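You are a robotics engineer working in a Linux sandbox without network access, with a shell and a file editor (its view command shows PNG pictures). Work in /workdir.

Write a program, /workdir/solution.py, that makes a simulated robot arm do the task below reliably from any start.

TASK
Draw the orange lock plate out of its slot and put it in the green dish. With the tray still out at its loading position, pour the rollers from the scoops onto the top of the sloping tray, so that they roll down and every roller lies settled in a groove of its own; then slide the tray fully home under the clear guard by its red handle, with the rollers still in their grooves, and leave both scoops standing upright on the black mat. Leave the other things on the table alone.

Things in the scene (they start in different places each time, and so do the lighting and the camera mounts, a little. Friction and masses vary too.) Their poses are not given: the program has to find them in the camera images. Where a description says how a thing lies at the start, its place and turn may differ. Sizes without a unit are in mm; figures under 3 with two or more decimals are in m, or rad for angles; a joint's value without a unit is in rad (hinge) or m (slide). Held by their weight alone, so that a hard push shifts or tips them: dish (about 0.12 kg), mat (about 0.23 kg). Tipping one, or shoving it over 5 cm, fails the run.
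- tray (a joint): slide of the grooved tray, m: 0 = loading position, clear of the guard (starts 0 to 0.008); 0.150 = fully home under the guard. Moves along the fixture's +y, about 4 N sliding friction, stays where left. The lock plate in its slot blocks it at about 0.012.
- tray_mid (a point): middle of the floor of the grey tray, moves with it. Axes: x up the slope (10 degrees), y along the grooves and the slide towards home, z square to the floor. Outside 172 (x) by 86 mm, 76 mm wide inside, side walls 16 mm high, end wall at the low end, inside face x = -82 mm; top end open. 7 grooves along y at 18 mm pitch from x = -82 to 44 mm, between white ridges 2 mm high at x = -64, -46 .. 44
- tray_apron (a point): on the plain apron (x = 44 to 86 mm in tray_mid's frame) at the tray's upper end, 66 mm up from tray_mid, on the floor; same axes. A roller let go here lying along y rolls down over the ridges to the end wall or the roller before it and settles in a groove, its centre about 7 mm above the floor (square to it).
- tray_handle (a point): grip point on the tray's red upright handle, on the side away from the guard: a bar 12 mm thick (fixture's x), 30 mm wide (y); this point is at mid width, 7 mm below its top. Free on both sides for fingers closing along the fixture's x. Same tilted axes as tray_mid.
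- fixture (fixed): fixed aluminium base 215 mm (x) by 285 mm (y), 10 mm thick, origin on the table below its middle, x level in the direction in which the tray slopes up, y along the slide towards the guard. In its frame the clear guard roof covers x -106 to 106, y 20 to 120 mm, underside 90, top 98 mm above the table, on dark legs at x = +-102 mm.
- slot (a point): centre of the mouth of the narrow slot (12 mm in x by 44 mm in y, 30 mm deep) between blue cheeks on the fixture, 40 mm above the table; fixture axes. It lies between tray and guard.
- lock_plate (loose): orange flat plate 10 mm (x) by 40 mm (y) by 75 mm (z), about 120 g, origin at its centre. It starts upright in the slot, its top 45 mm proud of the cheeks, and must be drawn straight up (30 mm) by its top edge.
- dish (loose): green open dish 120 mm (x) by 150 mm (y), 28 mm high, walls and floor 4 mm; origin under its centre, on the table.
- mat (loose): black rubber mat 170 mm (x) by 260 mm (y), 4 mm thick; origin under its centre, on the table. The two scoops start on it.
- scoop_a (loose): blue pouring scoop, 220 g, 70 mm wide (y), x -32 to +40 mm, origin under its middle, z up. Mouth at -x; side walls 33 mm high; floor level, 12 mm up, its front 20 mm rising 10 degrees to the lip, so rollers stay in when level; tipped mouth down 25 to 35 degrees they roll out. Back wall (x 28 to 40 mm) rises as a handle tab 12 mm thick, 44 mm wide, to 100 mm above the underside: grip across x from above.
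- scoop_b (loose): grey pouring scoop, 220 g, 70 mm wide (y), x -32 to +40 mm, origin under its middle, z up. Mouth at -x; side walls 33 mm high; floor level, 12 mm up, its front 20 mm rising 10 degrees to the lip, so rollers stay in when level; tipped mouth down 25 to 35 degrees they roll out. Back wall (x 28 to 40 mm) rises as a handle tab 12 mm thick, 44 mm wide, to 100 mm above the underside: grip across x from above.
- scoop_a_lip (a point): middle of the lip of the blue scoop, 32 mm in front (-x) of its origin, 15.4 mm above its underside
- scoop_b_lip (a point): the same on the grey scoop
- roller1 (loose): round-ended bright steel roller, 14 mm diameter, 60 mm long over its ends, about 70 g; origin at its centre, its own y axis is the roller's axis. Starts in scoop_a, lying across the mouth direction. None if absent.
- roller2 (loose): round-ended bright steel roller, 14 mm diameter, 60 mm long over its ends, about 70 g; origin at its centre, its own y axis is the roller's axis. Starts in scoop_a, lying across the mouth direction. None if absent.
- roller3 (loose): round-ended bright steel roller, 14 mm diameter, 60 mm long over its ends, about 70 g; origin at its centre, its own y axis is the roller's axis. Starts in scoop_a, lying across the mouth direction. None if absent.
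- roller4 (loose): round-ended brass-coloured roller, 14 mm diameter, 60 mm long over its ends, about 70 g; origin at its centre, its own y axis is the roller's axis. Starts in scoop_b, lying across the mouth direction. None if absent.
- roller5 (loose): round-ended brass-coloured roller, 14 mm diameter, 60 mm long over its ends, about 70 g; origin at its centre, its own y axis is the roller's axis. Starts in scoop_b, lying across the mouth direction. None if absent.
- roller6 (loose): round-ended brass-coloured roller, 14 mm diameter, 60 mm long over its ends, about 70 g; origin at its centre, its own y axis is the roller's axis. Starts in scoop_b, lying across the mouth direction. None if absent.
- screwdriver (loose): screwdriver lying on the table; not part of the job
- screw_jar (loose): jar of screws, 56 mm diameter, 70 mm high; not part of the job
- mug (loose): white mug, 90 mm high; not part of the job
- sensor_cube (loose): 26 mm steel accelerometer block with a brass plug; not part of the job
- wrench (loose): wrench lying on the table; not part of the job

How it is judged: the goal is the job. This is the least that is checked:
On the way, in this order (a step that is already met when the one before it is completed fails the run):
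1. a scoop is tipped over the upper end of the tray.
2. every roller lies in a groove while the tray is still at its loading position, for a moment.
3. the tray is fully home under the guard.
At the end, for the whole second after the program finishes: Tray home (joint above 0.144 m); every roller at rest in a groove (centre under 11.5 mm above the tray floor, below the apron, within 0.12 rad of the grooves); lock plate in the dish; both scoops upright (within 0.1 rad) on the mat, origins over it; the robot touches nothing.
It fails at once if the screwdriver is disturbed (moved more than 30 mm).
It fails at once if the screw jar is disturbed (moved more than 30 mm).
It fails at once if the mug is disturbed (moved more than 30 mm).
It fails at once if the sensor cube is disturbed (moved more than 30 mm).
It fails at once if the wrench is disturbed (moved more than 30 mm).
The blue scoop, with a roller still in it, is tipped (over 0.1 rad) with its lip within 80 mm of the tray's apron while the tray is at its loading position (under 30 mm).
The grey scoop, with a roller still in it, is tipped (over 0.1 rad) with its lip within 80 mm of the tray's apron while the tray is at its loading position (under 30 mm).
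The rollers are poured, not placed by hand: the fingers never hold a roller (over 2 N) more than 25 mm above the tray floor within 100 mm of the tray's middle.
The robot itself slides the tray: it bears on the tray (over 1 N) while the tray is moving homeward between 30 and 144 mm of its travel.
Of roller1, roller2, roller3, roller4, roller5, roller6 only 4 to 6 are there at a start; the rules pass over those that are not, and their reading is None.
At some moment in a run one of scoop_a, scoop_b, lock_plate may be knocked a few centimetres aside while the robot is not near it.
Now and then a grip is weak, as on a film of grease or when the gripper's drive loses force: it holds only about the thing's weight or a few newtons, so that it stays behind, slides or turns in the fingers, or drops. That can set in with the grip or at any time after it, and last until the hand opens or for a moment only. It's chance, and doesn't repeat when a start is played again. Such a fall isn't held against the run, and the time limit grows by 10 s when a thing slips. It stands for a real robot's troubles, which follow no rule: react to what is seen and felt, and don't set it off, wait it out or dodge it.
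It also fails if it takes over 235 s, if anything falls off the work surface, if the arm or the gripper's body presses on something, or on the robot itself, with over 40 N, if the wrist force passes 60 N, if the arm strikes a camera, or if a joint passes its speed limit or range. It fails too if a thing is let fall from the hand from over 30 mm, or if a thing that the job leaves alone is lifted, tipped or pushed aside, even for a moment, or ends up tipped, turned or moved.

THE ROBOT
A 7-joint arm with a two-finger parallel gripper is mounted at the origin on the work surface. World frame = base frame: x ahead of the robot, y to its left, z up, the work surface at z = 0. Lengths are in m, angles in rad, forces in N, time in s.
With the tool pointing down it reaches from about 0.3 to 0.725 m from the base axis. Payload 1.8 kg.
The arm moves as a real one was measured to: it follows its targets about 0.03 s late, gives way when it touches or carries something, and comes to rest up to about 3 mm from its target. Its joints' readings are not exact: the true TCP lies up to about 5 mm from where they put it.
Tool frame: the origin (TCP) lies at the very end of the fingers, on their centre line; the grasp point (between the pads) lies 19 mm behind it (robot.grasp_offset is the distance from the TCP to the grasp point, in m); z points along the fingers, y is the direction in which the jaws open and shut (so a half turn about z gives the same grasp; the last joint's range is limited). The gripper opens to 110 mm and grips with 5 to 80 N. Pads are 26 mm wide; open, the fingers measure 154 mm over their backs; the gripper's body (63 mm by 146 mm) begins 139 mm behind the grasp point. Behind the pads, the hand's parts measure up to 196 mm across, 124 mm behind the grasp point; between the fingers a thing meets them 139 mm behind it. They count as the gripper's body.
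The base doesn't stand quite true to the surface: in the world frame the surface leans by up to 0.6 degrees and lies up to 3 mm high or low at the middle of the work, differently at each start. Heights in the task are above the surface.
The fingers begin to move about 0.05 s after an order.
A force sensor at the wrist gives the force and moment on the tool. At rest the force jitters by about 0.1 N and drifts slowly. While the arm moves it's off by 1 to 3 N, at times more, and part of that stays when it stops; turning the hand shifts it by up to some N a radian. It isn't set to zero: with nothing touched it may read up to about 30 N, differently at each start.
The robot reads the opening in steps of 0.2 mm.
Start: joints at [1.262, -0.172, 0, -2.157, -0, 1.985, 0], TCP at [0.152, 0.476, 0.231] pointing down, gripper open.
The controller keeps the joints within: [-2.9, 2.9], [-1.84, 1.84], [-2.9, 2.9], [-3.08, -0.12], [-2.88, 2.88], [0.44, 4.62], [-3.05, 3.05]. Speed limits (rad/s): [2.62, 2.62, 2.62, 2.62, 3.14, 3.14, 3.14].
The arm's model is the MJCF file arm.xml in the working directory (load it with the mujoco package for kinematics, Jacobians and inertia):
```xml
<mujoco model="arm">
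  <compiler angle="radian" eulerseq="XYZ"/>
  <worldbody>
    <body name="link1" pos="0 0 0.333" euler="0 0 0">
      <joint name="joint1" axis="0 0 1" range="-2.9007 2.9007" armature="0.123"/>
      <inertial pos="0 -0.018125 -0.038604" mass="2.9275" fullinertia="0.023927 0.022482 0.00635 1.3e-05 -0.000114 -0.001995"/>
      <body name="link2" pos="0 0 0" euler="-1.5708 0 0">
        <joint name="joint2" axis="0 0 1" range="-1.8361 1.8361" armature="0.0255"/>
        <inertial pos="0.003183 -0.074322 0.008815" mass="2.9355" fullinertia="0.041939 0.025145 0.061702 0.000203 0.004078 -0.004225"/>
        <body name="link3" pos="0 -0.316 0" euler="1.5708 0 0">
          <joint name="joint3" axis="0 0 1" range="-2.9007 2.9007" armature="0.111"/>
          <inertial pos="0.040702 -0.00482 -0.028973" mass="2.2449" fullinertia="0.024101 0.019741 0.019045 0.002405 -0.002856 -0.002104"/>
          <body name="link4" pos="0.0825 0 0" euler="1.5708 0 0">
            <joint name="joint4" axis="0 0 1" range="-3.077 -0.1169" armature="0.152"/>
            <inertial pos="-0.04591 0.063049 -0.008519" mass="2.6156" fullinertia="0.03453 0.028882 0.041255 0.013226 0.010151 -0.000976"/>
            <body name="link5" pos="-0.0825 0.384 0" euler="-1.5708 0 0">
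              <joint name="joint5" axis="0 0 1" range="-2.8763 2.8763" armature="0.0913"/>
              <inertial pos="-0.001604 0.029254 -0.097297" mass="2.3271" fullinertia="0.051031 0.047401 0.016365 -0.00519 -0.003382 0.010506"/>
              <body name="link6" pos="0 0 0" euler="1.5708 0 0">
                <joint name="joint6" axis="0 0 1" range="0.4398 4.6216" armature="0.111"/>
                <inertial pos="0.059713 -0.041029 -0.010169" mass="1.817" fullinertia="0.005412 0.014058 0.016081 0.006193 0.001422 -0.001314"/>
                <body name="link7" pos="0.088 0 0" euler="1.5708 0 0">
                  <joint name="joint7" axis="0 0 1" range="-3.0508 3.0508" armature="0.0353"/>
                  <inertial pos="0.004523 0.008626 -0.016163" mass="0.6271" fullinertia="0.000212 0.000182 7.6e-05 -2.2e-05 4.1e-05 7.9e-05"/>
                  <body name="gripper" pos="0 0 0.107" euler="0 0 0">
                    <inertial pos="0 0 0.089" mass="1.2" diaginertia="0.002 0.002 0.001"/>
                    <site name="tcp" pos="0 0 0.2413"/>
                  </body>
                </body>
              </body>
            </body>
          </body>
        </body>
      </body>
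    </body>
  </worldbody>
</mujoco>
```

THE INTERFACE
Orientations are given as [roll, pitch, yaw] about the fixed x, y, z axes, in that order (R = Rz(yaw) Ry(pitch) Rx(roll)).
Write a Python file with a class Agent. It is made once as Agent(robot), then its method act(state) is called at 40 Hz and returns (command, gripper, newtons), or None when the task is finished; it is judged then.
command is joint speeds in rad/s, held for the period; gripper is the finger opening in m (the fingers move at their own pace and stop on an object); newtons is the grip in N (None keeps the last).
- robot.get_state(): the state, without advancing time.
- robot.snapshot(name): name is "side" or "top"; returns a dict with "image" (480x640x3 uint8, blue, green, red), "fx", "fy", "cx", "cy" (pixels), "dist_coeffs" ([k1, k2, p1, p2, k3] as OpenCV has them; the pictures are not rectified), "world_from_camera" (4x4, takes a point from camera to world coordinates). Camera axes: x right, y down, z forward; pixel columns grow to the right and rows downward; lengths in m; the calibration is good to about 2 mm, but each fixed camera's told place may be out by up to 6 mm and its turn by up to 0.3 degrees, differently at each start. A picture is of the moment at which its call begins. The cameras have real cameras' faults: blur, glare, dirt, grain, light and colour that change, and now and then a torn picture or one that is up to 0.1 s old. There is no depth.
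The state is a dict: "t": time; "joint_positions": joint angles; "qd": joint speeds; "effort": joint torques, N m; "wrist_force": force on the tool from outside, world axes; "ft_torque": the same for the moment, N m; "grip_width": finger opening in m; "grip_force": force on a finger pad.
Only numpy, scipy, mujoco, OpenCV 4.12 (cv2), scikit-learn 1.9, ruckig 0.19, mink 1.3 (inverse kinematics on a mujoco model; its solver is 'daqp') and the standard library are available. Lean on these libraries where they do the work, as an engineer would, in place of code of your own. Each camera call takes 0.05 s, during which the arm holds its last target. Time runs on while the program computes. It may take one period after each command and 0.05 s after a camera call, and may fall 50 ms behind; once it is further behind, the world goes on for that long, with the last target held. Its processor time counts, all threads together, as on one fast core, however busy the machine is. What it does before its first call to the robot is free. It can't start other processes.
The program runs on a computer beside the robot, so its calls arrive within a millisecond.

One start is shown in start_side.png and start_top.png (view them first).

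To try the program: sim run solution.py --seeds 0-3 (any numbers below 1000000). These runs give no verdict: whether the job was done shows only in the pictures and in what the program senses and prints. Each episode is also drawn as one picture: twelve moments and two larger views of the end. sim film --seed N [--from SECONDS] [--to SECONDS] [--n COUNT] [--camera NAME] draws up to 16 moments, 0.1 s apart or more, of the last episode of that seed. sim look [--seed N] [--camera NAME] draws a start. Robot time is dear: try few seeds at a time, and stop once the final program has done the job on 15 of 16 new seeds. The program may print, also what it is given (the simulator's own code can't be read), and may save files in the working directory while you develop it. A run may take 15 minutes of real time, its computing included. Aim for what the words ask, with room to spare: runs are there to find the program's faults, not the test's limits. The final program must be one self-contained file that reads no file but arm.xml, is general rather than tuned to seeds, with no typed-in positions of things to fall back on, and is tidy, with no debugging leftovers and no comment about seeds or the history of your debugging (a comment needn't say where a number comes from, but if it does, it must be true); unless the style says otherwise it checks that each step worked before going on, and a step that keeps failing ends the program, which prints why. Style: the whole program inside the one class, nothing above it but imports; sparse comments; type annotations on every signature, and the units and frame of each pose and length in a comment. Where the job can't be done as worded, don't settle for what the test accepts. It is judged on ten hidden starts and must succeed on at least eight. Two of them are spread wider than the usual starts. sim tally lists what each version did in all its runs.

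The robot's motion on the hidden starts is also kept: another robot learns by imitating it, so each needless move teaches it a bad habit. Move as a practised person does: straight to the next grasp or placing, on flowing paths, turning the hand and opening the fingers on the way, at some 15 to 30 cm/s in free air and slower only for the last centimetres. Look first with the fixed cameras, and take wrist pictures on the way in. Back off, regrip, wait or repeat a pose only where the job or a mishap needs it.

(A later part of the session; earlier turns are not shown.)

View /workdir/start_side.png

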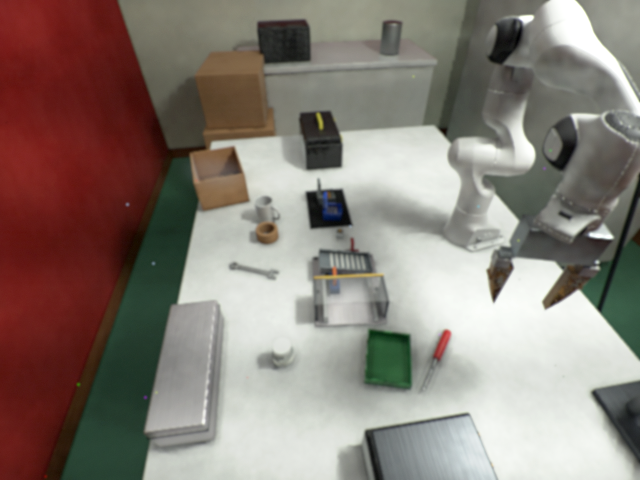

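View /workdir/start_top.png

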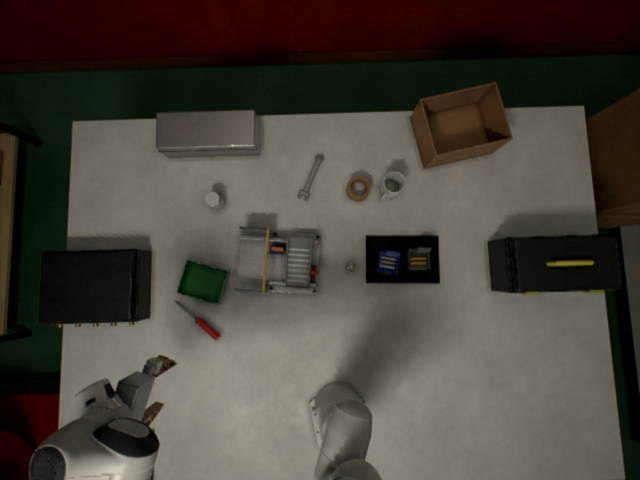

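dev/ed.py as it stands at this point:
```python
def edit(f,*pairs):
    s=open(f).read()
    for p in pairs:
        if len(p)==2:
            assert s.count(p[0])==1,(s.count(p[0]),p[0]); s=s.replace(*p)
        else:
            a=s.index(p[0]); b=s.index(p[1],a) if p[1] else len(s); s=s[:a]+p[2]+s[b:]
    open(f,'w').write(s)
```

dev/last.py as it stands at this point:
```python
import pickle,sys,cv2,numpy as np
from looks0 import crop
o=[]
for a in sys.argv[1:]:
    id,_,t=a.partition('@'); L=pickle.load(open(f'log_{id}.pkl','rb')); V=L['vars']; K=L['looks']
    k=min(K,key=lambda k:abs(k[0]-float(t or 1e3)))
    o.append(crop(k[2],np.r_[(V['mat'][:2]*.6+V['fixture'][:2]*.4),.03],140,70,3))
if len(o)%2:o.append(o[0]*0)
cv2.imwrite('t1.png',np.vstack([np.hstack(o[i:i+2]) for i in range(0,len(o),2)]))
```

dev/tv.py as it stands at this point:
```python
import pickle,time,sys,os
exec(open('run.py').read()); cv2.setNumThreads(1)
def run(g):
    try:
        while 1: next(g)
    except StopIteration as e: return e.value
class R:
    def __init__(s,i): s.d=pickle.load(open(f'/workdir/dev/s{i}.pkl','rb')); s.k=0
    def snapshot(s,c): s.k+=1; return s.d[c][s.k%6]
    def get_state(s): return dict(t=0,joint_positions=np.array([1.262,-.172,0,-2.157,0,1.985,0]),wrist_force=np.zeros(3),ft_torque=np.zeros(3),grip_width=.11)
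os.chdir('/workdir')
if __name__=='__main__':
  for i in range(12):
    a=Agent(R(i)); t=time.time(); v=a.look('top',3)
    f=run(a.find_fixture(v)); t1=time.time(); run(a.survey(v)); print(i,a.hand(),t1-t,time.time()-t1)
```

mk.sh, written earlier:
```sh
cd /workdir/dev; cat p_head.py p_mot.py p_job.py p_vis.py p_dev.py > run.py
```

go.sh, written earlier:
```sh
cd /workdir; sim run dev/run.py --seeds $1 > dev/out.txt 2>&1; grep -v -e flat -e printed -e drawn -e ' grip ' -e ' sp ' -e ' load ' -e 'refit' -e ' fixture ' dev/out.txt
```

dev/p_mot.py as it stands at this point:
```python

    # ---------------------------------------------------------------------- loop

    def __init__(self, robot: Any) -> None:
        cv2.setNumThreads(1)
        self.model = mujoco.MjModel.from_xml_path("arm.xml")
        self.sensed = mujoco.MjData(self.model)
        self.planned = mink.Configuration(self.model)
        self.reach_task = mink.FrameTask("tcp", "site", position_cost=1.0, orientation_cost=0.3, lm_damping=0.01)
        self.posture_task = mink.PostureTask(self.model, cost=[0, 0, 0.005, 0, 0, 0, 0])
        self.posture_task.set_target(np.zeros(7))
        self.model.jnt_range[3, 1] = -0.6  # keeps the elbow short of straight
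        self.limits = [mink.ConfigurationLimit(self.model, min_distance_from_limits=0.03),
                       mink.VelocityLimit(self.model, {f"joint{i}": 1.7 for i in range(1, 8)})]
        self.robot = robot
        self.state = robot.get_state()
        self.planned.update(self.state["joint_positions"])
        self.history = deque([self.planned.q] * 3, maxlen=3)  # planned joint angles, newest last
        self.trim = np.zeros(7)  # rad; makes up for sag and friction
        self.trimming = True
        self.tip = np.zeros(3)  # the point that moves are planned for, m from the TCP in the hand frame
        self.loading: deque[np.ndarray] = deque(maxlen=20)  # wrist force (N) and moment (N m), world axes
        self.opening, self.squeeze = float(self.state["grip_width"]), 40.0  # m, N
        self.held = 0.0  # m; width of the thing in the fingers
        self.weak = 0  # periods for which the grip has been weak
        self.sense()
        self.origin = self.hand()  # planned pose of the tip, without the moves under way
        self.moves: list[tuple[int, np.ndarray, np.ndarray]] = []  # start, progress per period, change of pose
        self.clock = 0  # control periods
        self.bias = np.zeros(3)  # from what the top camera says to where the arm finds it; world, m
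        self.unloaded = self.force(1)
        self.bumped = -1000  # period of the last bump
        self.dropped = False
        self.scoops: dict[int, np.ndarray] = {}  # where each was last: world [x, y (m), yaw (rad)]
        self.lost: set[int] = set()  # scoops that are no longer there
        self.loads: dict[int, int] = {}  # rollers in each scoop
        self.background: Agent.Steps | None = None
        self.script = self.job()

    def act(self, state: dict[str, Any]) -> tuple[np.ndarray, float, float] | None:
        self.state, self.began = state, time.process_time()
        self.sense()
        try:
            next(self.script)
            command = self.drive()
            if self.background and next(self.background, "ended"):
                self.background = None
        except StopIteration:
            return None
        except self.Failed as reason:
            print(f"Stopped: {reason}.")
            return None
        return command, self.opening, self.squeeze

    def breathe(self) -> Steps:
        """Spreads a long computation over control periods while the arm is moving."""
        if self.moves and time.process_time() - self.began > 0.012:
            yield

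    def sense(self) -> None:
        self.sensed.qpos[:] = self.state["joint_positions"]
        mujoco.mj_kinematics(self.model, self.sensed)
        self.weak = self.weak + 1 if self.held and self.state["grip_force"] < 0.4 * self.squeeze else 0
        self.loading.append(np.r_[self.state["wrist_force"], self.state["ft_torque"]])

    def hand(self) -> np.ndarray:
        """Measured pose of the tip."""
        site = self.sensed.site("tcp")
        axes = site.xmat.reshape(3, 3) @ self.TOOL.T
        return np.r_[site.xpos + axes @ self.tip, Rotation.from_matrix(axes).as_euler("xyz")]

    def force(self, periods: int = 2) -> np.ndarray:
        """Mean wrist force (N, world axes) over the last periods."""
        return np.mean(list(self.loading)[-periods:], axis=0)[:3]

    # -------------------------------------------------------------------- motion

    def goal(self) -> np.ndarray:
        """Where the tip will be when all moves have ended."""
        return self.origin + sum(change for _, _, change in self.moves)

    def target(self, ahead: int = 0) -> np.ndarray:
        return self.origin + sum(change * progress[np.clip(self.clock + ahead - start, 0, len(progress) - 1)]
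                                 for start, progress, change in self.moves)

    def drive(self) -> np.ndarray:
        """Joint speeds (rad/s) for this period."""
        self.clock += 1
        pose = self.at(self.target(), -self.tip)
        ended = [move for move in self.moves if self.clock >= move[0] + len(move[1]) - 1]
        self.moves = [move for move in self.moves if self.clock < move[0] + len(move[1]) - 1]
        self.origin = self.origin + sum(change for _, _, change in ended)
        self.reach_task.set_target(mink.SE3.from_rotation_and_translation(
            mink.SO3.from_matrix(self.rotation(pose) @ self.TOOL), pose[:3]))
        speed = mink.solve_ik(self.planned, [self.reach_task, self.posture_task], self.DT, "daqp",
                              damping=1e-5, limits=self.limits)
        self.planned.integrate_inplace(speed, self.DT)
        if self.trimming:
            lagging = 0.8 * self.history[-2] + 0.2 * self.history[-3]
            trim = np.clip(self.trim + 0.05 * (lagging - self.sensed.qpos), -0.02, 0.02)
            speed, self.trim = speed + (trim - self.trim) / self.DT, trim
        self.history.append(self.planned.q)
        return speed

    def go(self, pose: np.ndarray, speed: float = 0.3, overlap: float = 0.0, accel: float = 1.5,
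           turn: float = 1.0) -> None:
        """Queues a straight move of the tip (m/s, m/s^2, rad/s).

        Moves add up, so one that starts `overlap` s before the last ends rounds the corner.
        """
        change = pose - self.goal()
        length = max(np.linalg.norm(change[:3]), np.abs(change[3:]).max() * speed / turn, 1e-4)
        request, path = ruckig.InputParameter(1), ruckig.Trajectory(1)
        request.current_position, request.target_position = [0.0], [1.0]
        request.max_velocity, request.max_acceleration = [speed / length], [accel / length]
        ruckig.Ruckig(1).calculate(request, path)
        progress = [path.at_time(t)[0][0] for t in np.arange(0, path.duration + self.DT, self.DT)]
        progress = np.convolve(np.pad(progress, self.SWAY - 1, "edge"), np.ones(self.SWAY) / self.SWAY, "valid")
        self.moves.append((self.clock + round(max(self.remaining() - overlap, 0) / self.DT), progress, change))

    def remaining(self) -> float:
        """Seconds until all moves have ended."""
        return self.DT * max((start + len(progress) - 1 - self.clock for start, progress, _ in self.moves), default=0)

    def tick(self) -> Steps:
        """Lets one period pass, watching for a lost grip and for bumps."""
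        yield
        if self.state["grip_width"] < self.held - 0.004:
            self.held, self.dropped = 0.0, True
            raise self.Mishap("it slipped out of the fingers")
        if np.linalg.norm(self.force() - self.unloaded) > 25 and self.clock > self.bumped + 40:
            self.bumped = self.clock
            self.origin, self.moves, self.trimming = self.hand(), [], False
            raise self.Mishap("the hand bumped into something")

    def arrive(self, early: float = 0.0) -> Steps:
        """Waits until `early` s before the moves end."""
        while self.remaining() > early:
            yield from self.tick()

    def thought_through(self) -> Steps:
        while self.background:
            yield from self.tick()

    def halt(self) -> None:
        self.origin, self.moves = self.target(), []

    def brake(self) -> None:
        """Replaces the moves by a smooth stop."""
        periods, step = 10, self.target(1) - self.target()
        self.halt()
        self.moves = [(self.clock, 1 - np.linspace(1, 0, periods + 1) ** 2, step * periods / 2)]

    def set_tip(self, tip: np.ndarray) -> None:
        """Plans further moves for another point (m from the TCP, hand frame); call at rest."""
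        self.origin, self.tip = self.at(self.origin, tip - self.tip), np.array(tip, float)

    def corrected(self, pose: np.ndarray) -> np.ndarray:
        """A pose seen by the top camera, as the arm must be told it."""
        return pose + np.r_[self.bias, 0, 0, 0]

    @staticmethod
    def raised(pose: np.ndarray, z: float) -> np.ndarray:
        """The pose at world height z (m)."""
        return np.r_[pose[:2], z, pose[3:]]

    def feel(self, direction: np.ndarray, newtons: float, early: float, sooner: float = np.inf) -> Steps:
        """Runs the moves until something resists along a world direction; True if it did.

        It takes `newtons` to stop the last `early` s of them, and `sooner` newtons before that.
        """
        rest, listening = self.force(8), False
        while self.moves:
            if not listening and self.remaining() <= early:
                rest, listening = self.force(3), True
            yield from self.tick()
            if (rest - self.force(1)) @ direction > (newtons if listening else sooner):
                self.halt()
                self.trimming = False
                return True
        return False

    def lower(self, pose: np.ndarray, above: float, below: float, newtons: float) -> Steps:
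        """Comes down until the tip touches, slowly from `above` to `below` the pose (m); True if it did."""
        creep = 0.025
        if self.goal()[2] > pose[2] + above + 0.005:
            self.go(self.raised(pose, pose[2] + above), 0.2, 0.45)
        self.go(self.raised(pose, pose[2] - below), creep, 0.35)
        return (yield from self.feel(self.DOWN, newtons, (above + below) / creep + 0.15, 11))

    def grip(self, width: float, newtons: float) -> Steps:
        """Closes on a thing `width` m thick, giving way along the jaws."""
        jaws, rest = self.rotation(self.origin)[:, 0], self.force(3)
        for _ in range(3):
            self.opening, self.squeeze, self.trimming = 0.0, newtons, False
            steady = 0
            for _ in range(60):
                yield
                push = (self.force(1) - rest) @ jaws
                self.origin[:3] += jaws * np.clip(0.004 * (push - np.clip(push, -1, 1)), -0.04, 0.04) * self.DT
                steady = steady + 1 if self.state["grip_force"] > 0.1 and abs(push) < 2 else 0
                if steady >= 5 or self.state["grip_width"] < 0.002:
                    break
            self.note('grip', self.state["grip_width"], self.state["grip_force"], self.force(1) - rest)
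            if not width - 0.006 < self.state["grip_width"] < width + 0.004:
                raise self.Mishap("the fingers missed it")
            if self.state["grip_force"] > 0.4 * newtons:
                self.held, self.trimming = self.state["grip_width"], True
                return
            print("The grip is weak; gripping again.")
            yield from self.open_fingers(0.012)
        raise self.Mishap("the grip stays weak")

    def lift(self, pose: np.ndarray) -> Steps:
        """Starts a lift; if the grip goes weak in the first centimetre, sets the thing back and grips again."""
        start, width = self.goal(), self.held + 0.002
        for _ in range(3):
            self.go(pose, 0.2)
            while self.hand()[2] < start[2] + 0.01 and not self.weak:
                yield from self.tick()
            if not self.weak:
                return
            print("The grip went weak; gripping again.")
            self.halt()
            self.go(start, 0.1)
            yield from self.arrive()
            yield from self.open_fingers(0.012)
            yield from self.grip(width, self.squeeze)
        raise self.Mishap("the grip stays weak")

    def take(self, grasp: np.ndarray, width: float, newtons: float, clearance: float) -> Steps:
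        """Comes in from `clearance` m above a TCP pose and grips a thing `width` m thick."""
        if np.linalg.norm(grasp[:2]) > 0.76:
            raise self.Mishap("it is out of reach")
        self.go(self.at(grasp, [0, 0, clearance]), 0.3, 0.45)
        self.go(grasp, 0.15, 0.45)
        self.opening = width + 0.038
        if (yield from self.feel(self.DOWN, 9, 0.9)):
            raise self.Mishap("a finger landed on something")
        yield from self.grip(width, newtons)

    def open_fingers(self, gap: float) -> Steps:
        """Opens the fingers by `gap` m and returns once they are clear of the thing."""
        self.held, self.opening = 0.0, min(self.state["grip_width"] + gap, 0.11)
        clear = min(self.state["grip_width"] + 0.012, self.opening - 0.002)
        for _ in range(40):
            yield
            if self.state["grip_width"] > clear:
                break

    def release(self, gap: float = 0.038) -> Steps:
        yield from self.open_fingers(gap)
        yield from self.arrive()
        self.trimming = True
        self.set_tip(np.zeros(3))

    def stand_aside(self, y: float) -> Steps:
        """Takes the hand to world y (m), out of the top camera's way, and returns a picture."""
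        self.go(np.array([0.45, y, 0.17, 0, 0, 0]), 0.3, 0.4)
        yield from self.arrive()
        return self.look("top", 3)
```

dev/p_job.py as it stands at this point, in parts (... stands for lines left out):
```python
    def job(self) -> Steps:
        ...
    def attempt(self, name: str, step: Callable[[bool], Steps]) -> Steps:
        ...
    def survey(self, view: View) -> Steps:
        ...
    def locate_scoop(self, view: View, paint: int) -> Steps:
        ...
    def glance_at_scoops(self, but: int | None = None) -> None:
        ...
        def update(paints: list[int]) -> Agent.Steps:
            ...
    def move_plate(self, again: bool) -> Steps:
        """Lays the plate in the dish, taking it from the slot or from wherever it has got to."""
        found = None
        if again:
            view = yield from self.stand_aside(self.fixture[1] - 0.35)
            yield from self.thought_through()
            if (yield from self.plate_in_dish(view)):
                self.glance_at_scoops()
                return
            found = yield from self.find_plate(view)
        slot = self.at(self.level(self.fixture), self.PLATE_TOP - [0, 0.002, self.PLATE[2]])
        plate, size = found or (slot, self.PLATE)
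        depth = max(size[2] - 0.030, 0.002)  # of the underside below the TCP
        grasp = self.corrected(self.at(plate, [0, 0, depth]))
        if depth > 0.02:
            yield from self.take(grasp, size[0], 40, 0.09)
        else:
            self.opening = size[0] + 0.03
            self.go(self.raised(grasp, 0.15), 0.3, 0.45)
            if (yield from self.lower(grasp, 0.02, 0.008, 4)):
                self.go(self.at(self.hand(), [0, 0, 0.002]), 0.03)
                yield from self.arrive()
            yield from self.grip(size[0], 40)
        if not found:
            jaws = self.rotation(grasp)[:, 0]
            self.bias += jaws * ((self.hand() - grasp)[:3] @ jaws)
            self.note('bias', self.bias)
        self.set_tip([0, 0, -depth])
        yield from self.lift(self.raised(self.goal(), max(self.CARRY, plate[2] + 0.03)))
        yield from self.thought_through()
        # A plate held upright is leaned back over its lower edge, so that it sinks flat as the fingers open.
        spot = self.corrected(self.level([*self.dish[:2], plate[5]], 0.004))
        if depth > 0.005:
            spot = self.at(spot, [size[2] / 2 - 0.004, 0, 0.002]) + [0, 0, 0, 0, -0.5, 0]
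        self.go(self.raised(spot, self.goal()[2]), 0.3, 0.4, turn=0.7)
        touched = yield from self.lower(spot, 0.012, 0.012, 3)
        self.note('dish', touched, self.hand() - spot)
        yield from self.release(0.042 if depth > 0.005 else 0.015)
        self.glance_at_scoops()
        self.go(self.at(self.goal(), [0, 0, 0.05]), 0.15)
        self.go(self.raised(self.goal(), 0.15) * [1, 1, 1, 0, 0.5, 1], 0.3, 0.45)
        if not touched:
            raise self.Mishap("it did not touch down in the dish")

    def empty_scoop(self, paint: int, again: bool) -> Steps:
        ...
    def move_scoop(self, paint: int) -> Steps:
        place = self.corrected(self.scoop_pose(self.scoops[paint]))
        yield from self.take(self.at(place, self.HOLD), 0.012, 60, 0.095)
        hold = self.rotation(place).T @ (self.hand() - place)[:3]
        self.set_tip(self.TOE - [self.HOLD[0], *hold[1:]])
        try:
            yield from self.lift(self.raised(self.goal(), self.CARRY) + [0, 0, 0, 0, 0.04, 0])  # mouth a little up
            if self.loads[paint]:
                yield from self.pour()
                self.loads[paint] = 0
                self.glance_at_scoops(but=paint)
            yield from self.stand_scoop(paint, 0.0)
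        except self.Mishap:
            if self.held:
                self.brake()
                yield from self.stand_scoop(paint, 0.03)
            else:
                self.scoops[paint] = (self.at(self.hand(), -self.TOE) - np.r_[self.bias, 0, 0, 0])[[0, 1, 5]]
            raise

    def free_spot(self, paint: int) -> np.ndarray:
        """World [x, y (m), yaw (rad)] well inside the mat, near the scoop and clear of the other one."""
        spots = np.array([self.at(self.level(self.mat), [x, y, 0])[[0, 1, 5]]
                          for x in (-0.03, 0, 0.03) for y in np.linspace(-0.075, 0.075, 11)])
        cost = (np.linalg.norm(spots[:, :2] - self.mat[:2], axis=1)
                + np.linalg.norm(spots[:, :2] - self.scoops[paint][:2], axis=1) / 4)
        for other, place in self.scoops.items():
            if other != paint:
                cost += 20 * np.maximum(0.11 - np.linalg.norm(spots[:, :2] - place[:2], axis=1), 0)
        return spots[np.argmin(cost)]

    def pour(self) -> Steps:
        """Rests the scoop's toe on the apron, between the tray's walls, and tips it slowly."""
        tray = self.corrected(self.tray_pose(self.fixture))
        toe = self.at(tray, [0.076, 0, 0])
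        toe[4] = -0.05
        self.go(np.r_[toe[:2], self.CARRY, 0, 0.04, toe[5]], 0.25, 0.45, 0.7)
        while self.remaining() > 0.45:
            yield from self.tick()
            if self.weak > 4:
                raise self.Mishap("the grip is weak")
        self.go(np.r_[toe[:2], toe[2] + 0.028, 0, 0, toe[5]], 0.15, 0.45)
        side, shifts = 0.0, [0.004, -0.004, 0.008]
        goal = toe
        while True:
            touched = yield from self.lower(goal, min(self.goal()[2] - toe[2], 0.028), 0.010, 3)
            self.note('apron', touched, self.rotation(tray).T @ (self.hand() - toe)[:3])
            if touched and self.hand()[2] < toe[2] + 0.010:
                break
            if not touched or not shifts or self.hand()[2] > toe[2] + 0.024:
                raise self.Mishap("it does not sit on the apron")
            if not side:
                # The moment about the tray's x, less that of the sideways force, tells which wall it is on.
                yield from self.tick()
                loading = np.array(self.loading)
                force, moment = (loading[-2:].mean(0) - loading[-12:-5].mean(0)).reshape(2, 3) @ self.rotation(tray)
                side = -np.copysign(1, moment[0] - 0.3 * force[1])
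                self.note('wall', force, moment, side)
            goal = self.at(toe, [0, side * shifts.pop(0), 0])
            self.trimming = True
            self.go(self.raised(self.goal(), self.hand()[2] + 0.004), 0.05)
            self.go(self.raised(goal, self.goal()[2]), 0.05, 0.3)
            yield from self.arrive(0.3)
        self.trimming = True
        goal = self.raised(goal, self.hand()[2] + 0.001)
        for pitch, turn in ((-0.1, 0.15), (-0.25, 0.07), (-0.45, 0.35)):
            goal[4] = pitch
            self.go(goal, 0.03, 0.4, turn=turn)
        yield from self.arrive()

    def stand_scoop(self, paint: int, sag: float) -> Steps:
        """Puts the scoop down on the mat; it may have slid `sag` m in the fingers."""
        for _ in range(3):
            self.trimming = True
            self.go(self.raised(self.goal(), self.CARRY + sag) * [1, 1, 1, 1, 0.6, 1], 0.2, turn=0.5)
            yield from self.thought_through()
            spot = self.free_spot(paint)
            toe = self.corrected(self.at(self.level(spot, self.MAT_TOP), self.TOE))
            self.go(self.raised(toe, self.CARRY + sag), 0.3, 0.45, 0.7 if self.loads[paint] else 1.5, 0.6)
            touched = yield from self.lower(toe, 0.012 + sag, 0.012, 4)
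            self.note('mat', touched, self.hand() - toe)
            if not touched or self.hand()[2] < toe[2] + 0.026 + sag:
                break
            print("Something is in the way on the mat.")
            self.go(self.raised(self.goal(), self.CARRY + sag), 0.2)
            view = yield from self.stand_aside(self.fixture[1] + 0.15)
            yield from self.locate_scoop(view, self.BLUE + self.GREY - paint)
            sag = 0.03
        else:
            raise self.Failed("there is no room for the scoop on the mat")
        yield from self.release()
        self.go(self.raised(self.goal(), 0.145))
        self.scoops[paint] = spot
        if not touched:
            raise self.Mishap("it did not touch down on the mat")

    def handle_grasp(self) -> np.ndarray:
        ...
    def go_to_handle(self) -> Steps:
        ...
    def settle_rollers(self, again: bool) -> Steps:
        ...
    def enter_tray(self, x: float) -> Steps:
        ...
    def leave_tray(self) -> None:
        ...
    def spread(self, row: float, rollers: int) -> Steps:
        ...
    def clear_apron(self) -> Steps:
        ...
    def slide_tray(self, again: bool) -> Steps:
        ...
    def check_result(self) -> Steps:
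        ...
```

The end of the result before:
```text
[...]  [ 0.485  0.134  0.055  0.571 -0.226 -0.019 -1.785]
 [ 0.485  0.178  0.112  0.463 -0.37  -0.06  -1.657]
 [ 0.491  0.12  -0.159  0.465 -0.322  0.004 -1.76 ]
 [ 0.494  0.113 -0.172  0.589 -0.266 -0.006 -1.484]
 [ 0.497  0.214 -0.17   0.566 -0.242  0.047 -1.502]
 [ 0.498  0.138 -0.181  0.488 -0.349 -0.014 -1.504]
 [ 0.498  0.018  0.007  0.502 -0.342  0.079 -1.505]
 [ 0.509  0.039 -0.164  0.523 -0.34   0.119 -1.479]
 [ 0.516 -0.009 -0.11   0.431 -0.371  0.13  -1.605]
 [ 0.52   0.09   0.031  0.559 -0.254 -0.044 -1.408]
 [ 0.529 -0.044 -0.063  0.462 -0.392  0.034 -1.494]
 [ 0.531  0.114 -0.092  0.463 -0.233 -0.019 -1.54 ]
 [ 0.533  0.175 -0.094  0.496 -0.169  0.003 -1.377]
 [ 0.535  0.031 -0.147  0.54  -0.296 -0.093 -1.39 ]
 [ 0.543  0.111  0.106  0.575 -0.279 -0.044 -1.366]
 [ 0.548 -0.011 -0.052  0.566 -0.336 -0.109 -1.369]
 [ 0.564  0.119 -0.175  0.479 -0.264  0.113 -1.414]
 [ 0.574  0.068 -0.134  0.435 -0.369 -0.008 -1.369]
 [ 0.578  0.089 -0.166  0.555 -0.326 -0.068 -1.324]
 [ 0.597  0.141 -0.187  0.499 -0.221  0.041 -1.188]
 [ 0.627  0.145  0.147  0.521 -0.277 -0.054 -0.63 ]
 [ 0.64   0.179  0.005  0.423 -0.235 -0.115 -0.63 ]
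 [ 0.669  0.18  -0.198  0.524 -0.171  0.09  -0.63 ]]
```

```bash
cd /workdir/dev; python - <<'E'
from ed import edit
edit('p_mot.py',
("        self.weak = 0  # periods for which the grip has been weak\n","        self.weak = 0  # periods for which the grip has been weak\n        self.sag = 0.0  # m; how far the thing may have slid down the fingers\n"),
("        self.loading.append(","        if self.held and self.state[\"grip_force\"] < 0.75 * self.squeeze:\n            self.sag = 0.03\n        self.loading.append("),
("self.held, self.trimming = self.state[\"grip_width\"], True","self.held, self.sag, self.trimming = self.state[\"grip_width\"], 0.0, True"),
("    def feel(",'''    def in_reach(self, pose: np.ndarray, reach: float) -> np.ndarray:
        """The pose, drawn back along its x if that would put the wrist over `reach` m from the shoulder."""
        wrist = self.at(pose, self.WRIST - self.tip)[:3]
        return self.at(pose, [min(reach - np.linalg.norm(wrist - self.SHOULDER), 0), 0, 0])

    def feel('''))
edit('p_head.py',("    SLOPE =","    SHOULDER = np.array([0.0, 0.0, 0.333])  # world, m\n    WRIST = np.array([-0.088, 0.0, 0.348])  # from the TCP in the hand frame, m, with its x pointing outwards\n    SLOPE ="))
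edit('p_job.py',
("self.stand_scoop(paint, 0.0)","self.stand_scoop(paint)"),("self.stand_scoop(paint, 0.03)","self.stand_scoop(paint)"),
("        for other, place in self.scoops.items():\n            if other != paint:\n                cost","""        cost += 3 * np.maximum(np.linalg.norm(spots[:, :2], axis=1) - 0.69, 0)
        if self.loads[paint]:  # a full scoop goes back to where it stood, if that is still free
            spots, cost = np.vstack([spots, self.scoops[paint]]), np.r_[cost, -0.2]
        for other, place in self.scoops.items():
            if other != paint:
                cost"""),
("        self.go(np.r_[toe[:2], self.CARRY, 0, 0.04","            if not side:",'''        self.go(self.in_reach(np.r_[toe[:2], self.CARRY, 0, 0.04, toe[5]], 0.69), 0.25, 0.45, 0.7)
        allowed = 0.0
        while self.remaining() > 0.45:
            if self.sag > allowed:
                self.go(self.in_reach(self.at(self.goal(), [0, 0, self.sag]), 0.69), 0.2, np.inf)
                allowed = self.sag
            yield from self.tick()
            if self.weak > 4:
                raise self.Mishap("the grip is weak")
        self.go(self.in_reach(np.r_[toe[:2], toe[2] + 0.028 + self.sag / 3, 0, 0, toe[5]], 0.70), 0.15, 0.45)
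        side, shifts = 0.0, [0.004, -0.004, 0.008]
        goal = toe
        while True:
            touched = yield from self.lower(goal, self.goal()[2] - toe[2], 0.010, 3)
            height = self.hand()[2] - toe[2]
            self.note('apron', touched, self.rotation(tray).T @ (self.hand() - toe)[:3])
            if touched and height < 0.0115:
                break
            if self.sag and touched:
                raise self.Mishap("it has slid in the fingers")
            if not touched or not shifts or height > 0.026:
                raise self.Mishap("it does not sit on the apron")
'''),
("        self.trimming = True\n        goal = self.raised(goal,","        self.trimming, self.sag = True, np.clip(height, 0, self.sag)\n        goal = self.raised(goal,"),
("    def stand_scoop(","            touched = yield",'''    def stand_scoop(self, paint: int) -> Steps:
        """Puts the scoop down on the mat."""
        sag = self.sag
        for _ in range(3):
            self.trimming = True
            clear = self.raised(self.goal(), self.CARRY + sag) * [1, 1, 1, 1, 0.6, 1]
            self.go(self.in_reach(clear, 0.70), 0.2, turn=0.5)
            yield from self.thought_through()
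            spot = self.free_spot(paint)
            toe = self.corrected(self.at(self.scoop_pose(spot), self.TOE))
            self.go(self.raised(toe, self.CARRY + sag), 0.3, 0.45, 0.7 if self.loads[paint] else 1.5, 0.6)
'''))
E
sh mk.sh; grep -n "def stand_scoop" -A 28 p_job.py; sh go.sh 24-27
```

```text
198:    def stand_scoop(self, paint: int) -> Steps:
199-        """Puts the scoop down on the mat."""
200-        sag = self.sag
201-        for _ in range(3):
202-            self.trimming = True
203-            clear = self.raised(self.goal(), self.CARRY + sag) * [1, 1, 1, 1, 0.6, 1]
204-            self.go(self.in_reach(clear, 0.70), 0.2, turn=0.5)
205-            yield from self.thought_through()
206-            spot = self.free_spot(paint)
207-            toe = self.corrected(self.at(self.scoop_pose(spot), self.TOE))
208-            self.go(self.raised(toe, self.CARRY + sag), 0.3, 0.45, 0.7 if self.loads[paint] else 1.5, 0.6)
209-            touched = yield from self.lower(toe, 0.012 + sag, 0.012, 4)
210-            self.note('mat', touched, self.hand() - toe)
211-            if not touched or self.hand()[2] < toe[2] + 0.026 + sag:
212-                break
213-            print("Something is in the way on the mat.")
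214-            self.go(self.raised(self.goal(), self.CARRY + sag), 0.2)
215-            view = yield from self.stand_aside(self.fixture[1] + 0.15)
216-            yield from self.locate_scoop(view, self.BLUE + self.GREY - paint)
217-            sag = 0.03
218-        else:
219-            raise self.Failed("there is no room for the scoop on the mat")
220-        yield from self.release()
221-        self.go(self.raised(self.goal(), 0.145))
222-        self.scoops[paint] = spot
223-        if not touched:
224-            raise self.Mishap("it did not touch down on the mat")
225-
226-    def handle_grasp(self) -> np.ndarray:
seed 24: ran (88.06 s, 4.51 s of it while the program computed)
  peaks (forces smoothed over 0.04 s; joint_speed as a share of its limit): {'wrist_N': 20.36, 'joint_speed': 0.75}
    id 4449938
    1.68 scoop 14 [ 0.4134 -0.2893 -0.0567] 0.6027819495722957 0.808691680431366
    1.86 scoop 4 [ 0.4187 -0.1789 -0.2913] 0.581637188017853 0.7637850046157837
    1.86 loads {14: np.int64(3), 4: np.int64(3)}
    4.23 bias [0.0016 0.     0.    ]
    7.53 dish True [ 0.0005 -0.0006  0.0012 -0.     -0.0008 -0.0003]
    16.35 apron True [-0.0056 -0.0003  0.0072]
    23.32 mat True [ 0.0005  0.0006  0.0005  0.0007 -0.001   0.0011]
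    27.15 WEAK 33.78183424472809 0.010248
    30.65 apron True [-0.0056 -0.      0.0122]
    34.73 scoop 4 [ 0.4454 -0.2435 -0.3691] 0.23387482293964001 0.5103235244750977
    35.10 scoop 4 [ 0.586  -0.1233  0.2268] 0.0664650357415093 0.5553064942359924
    35.15 scoop 4 [ 0.4504 -0.2501  1.2762] 0.16162696832352696 0.49646666646003723
    35.15 scoop 4 [ 0.5911 -0.1294  1.7739] 0.05309028590727183 0.5556229948997498
    35.15 scoop 4 [ 0.4541 -0.2439 -1.8795] 0.14480306604451898 0.4294876456260681
    35.15 scoop 4 [ 0.5896 -0.1165 -1.4487] 0.061008229614716414 0.5450469255447388
    35.15 scoop 4 [ 0.4596 -0.2482  2.8075] 0.1749436140103685 0.48172488808631897
    35.15 scoop 4 [ 0.597  -0.1197  3.3979] 0.045653366350029256 0.5174145698547363
    38.33 mat True [ 0.0012  0.0003  0.0354 -0.0007 -0.0018  0.002 ]
    38.46 peaks [-75.  -61.5 -47.5 -33.5 -19.5  -3.    9.   26.   44. ] 0.51071227
    38.46 rollers 6 6 -0.075 False False
    43.01 spread True -0.040707760097008425
    45.63 peaks [-75.  -57.5 -39.5 -21.   -3.   14.5  27.   44. ] 0.5518216
    45.63 rollers 6 6 None False False
    48.21 home True 0.14600512644615 0.14440772098901244
    48.41 orange px 196 [0.0024 0.0035]
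    49.83 scoop 14 [ 0.4158 -0.3732  0.0192] 0.4660037517030171 0.34208619594573975
    49.83 scoop 14 [ 0.4188 -0.4119  0.0739] 0.18829761549431412 0.5519821047782898
    49.83 scoop 14 [ 0.4198 -0.3828  1.5537] 0.38525346720830056 0.354339599609375
    49.83 scoop 14 [ 0.4197 -0.3828  1.5533] 0.3872244301344858 0.5505279302597046
    49.83 scoop 14 [ 0.4198 -0.3784 -1.5895] 0.4071170341718875 0.3286590874195099
    49.83 scoop 14 [ 0.4266 -0.3953 -1.426 ] 0.27586177313990357 0.5029309988021851
    49.83 scoop 14 [ 0.4246 -0.3735  3.1079] 0.37284843436622606 0.34201565384864807
    49.83 scoop 14 [ 0.4247 -0.3735  3.1049] 0.37480389870979236 0.5459840893745422
    49.83 scoop 4 [ 0.4457 -0.2433 -0.3709] 0.280357630951235 0.6051669716835022
    49.83 scoop 4 [ 0.5523 -0.0165 -0.1411] 0.04335856064555943 0.47886863350868225
    49.83 scoop 4 [ 0.4519 -0.251   1.2666] 0.17026611530029212 0.5491272211074829
    49.83 scoop 4 [ 0.5475 -0.0237  1.3659] 0.04160399199334286 0.48280584812164307
    49.83 scoop 4 [ 0.4434 -0.2387 -0.6115] 0.06874746439854285 0.43577882647514343
    49.83 scoop 4 [ 0.5557 -0.0173 -1.5803] 0.056970601733308146 0.4400474727153778
    49.83 scoop 4 [ 0.4588 -0.2483  2.7931] 0.20175958485970513 0.5180743932723999
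    49.83 scoop 4 [ 0.5525 -0.02    2.9158] 0.03344822628117072 0.47783899307250977
    Scoop: a finger landed on something.
    58.89 scoop 14 [ 0.4221 -0.3892  1.5534] 0.42198187928637676 0.3277777433395386
    58.89 scoop 14 [ 0.4214 -0.3909  1.533 ] 0.4143739995665249 0.5610088109970093
    Scoop: a finger landed on something.
    66.40 scoop 14 [ 0.4543 -0.2399  1.2186] 0.27397890370404665 0.12140300869941711
    66.40 scoop 14 [ 0.4224 -0.3925  1.5596] 0.44407961196667456 0.629265546798706
    Scoop: a finger landed on something.
    74.11 scoop 14 [ 0.4546 -0.2401  1.2183] 0.26627695139601915 0.12086723744869232
    74.11 scoop 14 [ 0.4214 -0.403   1.6113] 0.35612804888624694 0.6350984573364258
    Scoop: the fingers missed it.
    82.49 scoop 14 [ 0.4533 -0.2395  1.2065] 0.27539511417993334 0.11884360760450363
    82.49 scoop 14 [ 0.4234 -0.428   1.6152] 0.3393487466810947 0.6267219185829163
    Scoop: a finger landed on something.
    Stopped: Scoop: a finger landed on something, and trying again does not help.
seed 25: ran (48.72 s, 1.19 s of it while the program computed)
  peaks (forces smoothed over 0.04 s; joint_speed as a share of its limit): {'wrist_N': 9.72, 'joint_speed': 0.56}
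    id 4477110
    2.25 scoop 14 [ 0.5789 -0.362  -0.0223] 0.4994245108088239 0.5416036248207092
    2.50 scoop 4 [ 0.6165 -0.2518  0.0133] 0.4147371451510099 0.5288739800453186
    2.50 loads {14: np.int64(1), 4: np.int64(3)}
    4.67 bias [ 0.0003 -0.      0.    ]
    8.28 dish True [ 0.0006 -0.0002 -0.0006  0.0002 -0.0012  0.0001]
    16.55 apron True [ 0.0003 -0.0002  0.0003]
    22.93 mat True [ 0.0007  0.0005  0.0003  0.0004 -0.0009  0.0001]
    29.41 apron True [-0.     -0.0002 -0.0004]
    36.01 mat True [ 0.0007  0.0005 -0.0001  0.0005 -0.0008  0.0001]
    36.13 peaks [-74.5 -60.5 -46.5 -32.5  -9.    8.5  26.5  44.   62.5] 0.35081995
    36.13 rollers 4 4 -0.0745 False False
    40.31 spread True -0.045223464688688236
    42.93 peaks [-74.5 -56.5 -38.5 -19.5  -8.    8.5  26.5  44. ] 0.34459448
    42.93 rollers 4 4 None False False
    45.53 home True 0.1499801063943466 0.14879275259971103
    45.73 orange px 220 [0.0014 0.0001]
    Done.
seed 26: ran (48.26 s, 1.43 s of it while the program computed)
  peaks (forces smoothed over 0.04 s; joint_speed as a share of its limit): {'wrist_N': 8.47, 'joint_speed': 0.71}
    id 4692270
    2.23 scoop 14 [ 0.5706 -0.252  -0.0964] 0.6666962185928222 0.6764898300170898
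    2.40 scoop 4 [ 0.5651 -0.1423  0.1797] 0.653283094629655 0.7075081467628479
    2.40 loads {14: np.int64(3), 4: np.int64(2)}
    4.38 bias [0.0017 0.0001 0.    ]
    7.55 dish True [ 0.0004 -0.0003 -0.0015  0.     -0.0006 -0.0002]
    14.28 WEAK 33.69321584701538 0.010248
    15.28 apron True [0.0013 0.0004 0.0068]
    21.62 mat True [ 0.0008  0.0006  0.0075  0.0009 -0.0013  0.0011]
    28.25 apron True [ 0.      0.0001 -0.0005]
    34.88 mat True [ 0.0007  0.0006  0.0006  0.001  -0.001   0.0013]
    35.00 peaks [-75.5 -63.5 -49.5 -35.  -20.5  -7.    9.   26.5  44.5] 0.4677164
    35.00 rollers 5 5 -0.0755 False False
    39.80 spread True -0.0413614179744838
    42.42 peaks [-76.  -58.  -40.  -22.5  -5.   10.   27.   44.5] 0.42962587
    42.42 rollers 5 5 None False False
    44.85 home True 0.14305882604720085 0.14229201948657477
    45.08 orange px 188 [0.0048 0.0017]
    Done.
seed 27: ran (48.43 s, 1.16 s of it while the program computed)
  peaks (forces smoothed over 0.04 s; joint_speed as a share of its limit): {'wrist_N': 12.41, 'joint_speed': 0.63}
    id 4336482
    2.09 scoop 14 [ 0.5664 -0.381   0.1113] 0.5521093130504838 0.6876113414764404
    2.39 scoop 4 [ 0.5205 -0.2549  0.1671] 0.6036269662574563 0.6953728199005127
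    2.39 loads {14: np.int64(3), 4: np.int64(2)}
    5.02 bias [-0.0084  0.0006  0.    ]
    8.12 dish True [ 0.0003 -0.0005  0.0011 -0.0001 -0.0008 -0.0002]
    16.02 apron True [ 0.0006 -0.0003  0.0029]
    22.50 mat True [ 0.0006  0.0003  0.0001  0.0001 -0.0007  0.0001]
    28.93 apron True [ 0.0007 -0.0003  0.003 ]
    35.73 mat True [ 0.0005  0.0005 -0.0002  0.0006 -0.0005 -0.    ]
    35.85 peaks [-74.  -60.5 -46.5 -32.  -17.5   9.   26.5  44.5] 0.5741901
    35.85 rollers 5 5 -0.074 False False
    40.10 spread True -0.04630826173972876
    42.73 peaks [-73.5 -56.5 -38.  -19.5  -1.    9.   26.5  45. ] 0.6193724
    42.73 rollers 5 5 None False False
    45.12 home True 0.14239330447129772 0.14181575495630205
    45.35 orange px 226 [-0.0028  0.0032]
    Done.
4 run
```

```bash
cd /workdir/dev; python last.py 4449938@34 4449938@50; cat > dbg.py <<'E'
from tv import *
L=pickle.load(open(f'dev/log_4449938.pkl','rb')); K=[(k[0],k[2]|{'image':k[2]['image'].astype(np.float32)}) for k in L['looks']]
v=min(K,key=lambda k:abs(k[0]-34))[1]
a=Agent(R(0)); a.mat=L['vars']['mat']
o=[]
for view,p in((K[0][1],[.4187,-.1789,-.2913]),(v,[.4454,-.2435,-.369])):
  parts=a.scoop_model(a.scoop_pose(np.array(p)),4); w=a.window(view,a.corners(parts),25)
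  im=cv2.resize(np.clip(view['image'][w],0,1)**.6*255,None,fx=8,fy=8,interpolation=cv2.INTER_CUBIC).clip(0,255).astype(np.uint8); lab=a.draw(view,parts,w,8)
  e=im.copy(); e[(np.diff(lab,axis=0,prepend=0)!=0)|(np.diff(lab,axis=1,prepend=0)!=0)]=(0,255,0); o+= [im[:600,:600],e[:600,:600]]
cv2.imwrite('dev/tray.png',np.vstack([np.hstack(o[:2]),np.hstack(o[2:])]))
E
python dbg.py; awk '/seed 24/,/seed 25/' out.txt | grep refit
```

View /workdir/dev/t1.png

View /workdir/dev/tray.png

```text
    7.80 refit 14 [ 0.4133 -0.2893 -0.0582] 0.6136611938341605 7.599066518223236e-05
    7.83 refit 4 [ 0.4187 -0.1789 -0.2919] 0.5944595466755176 2.495968380336638e-05
    20.05 refit 14 [ 0.413 -0.289 -0.052] 0.49619547100927375 0.0005098180416923372
    34.48 refit 4 [ 0.4397 -0.1721 -0.2871] -0.11334415589279478 0.01142926240232025
    49.83 refit 14 [ 0.4254 -0.3017  0.0316] 0.029890970677675655 0.012223193712196337
    49.83 refit 4 [ 0.4416 -0.1758 -0.198 ] -0.11473055493350559 0.011783580581413123
    58.89 refit 14 [ 0.4222 -0.3819  1.5391] 0.44429147125767143 0.0026048156107070087
    66.40 refit 14 [ 0.4224 -0.3922  1.5606] 0.4476586781023305 0.010330116705892123
    74.11 refit 14 [ 0.4224 -0.3971  1.5329] 0.23164230458533108 0.004744571146993922
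    82.49 refit 14 [ 0.4234 -0.4123  1.5861] 0.23143851982610397 0.009469331790539411
```

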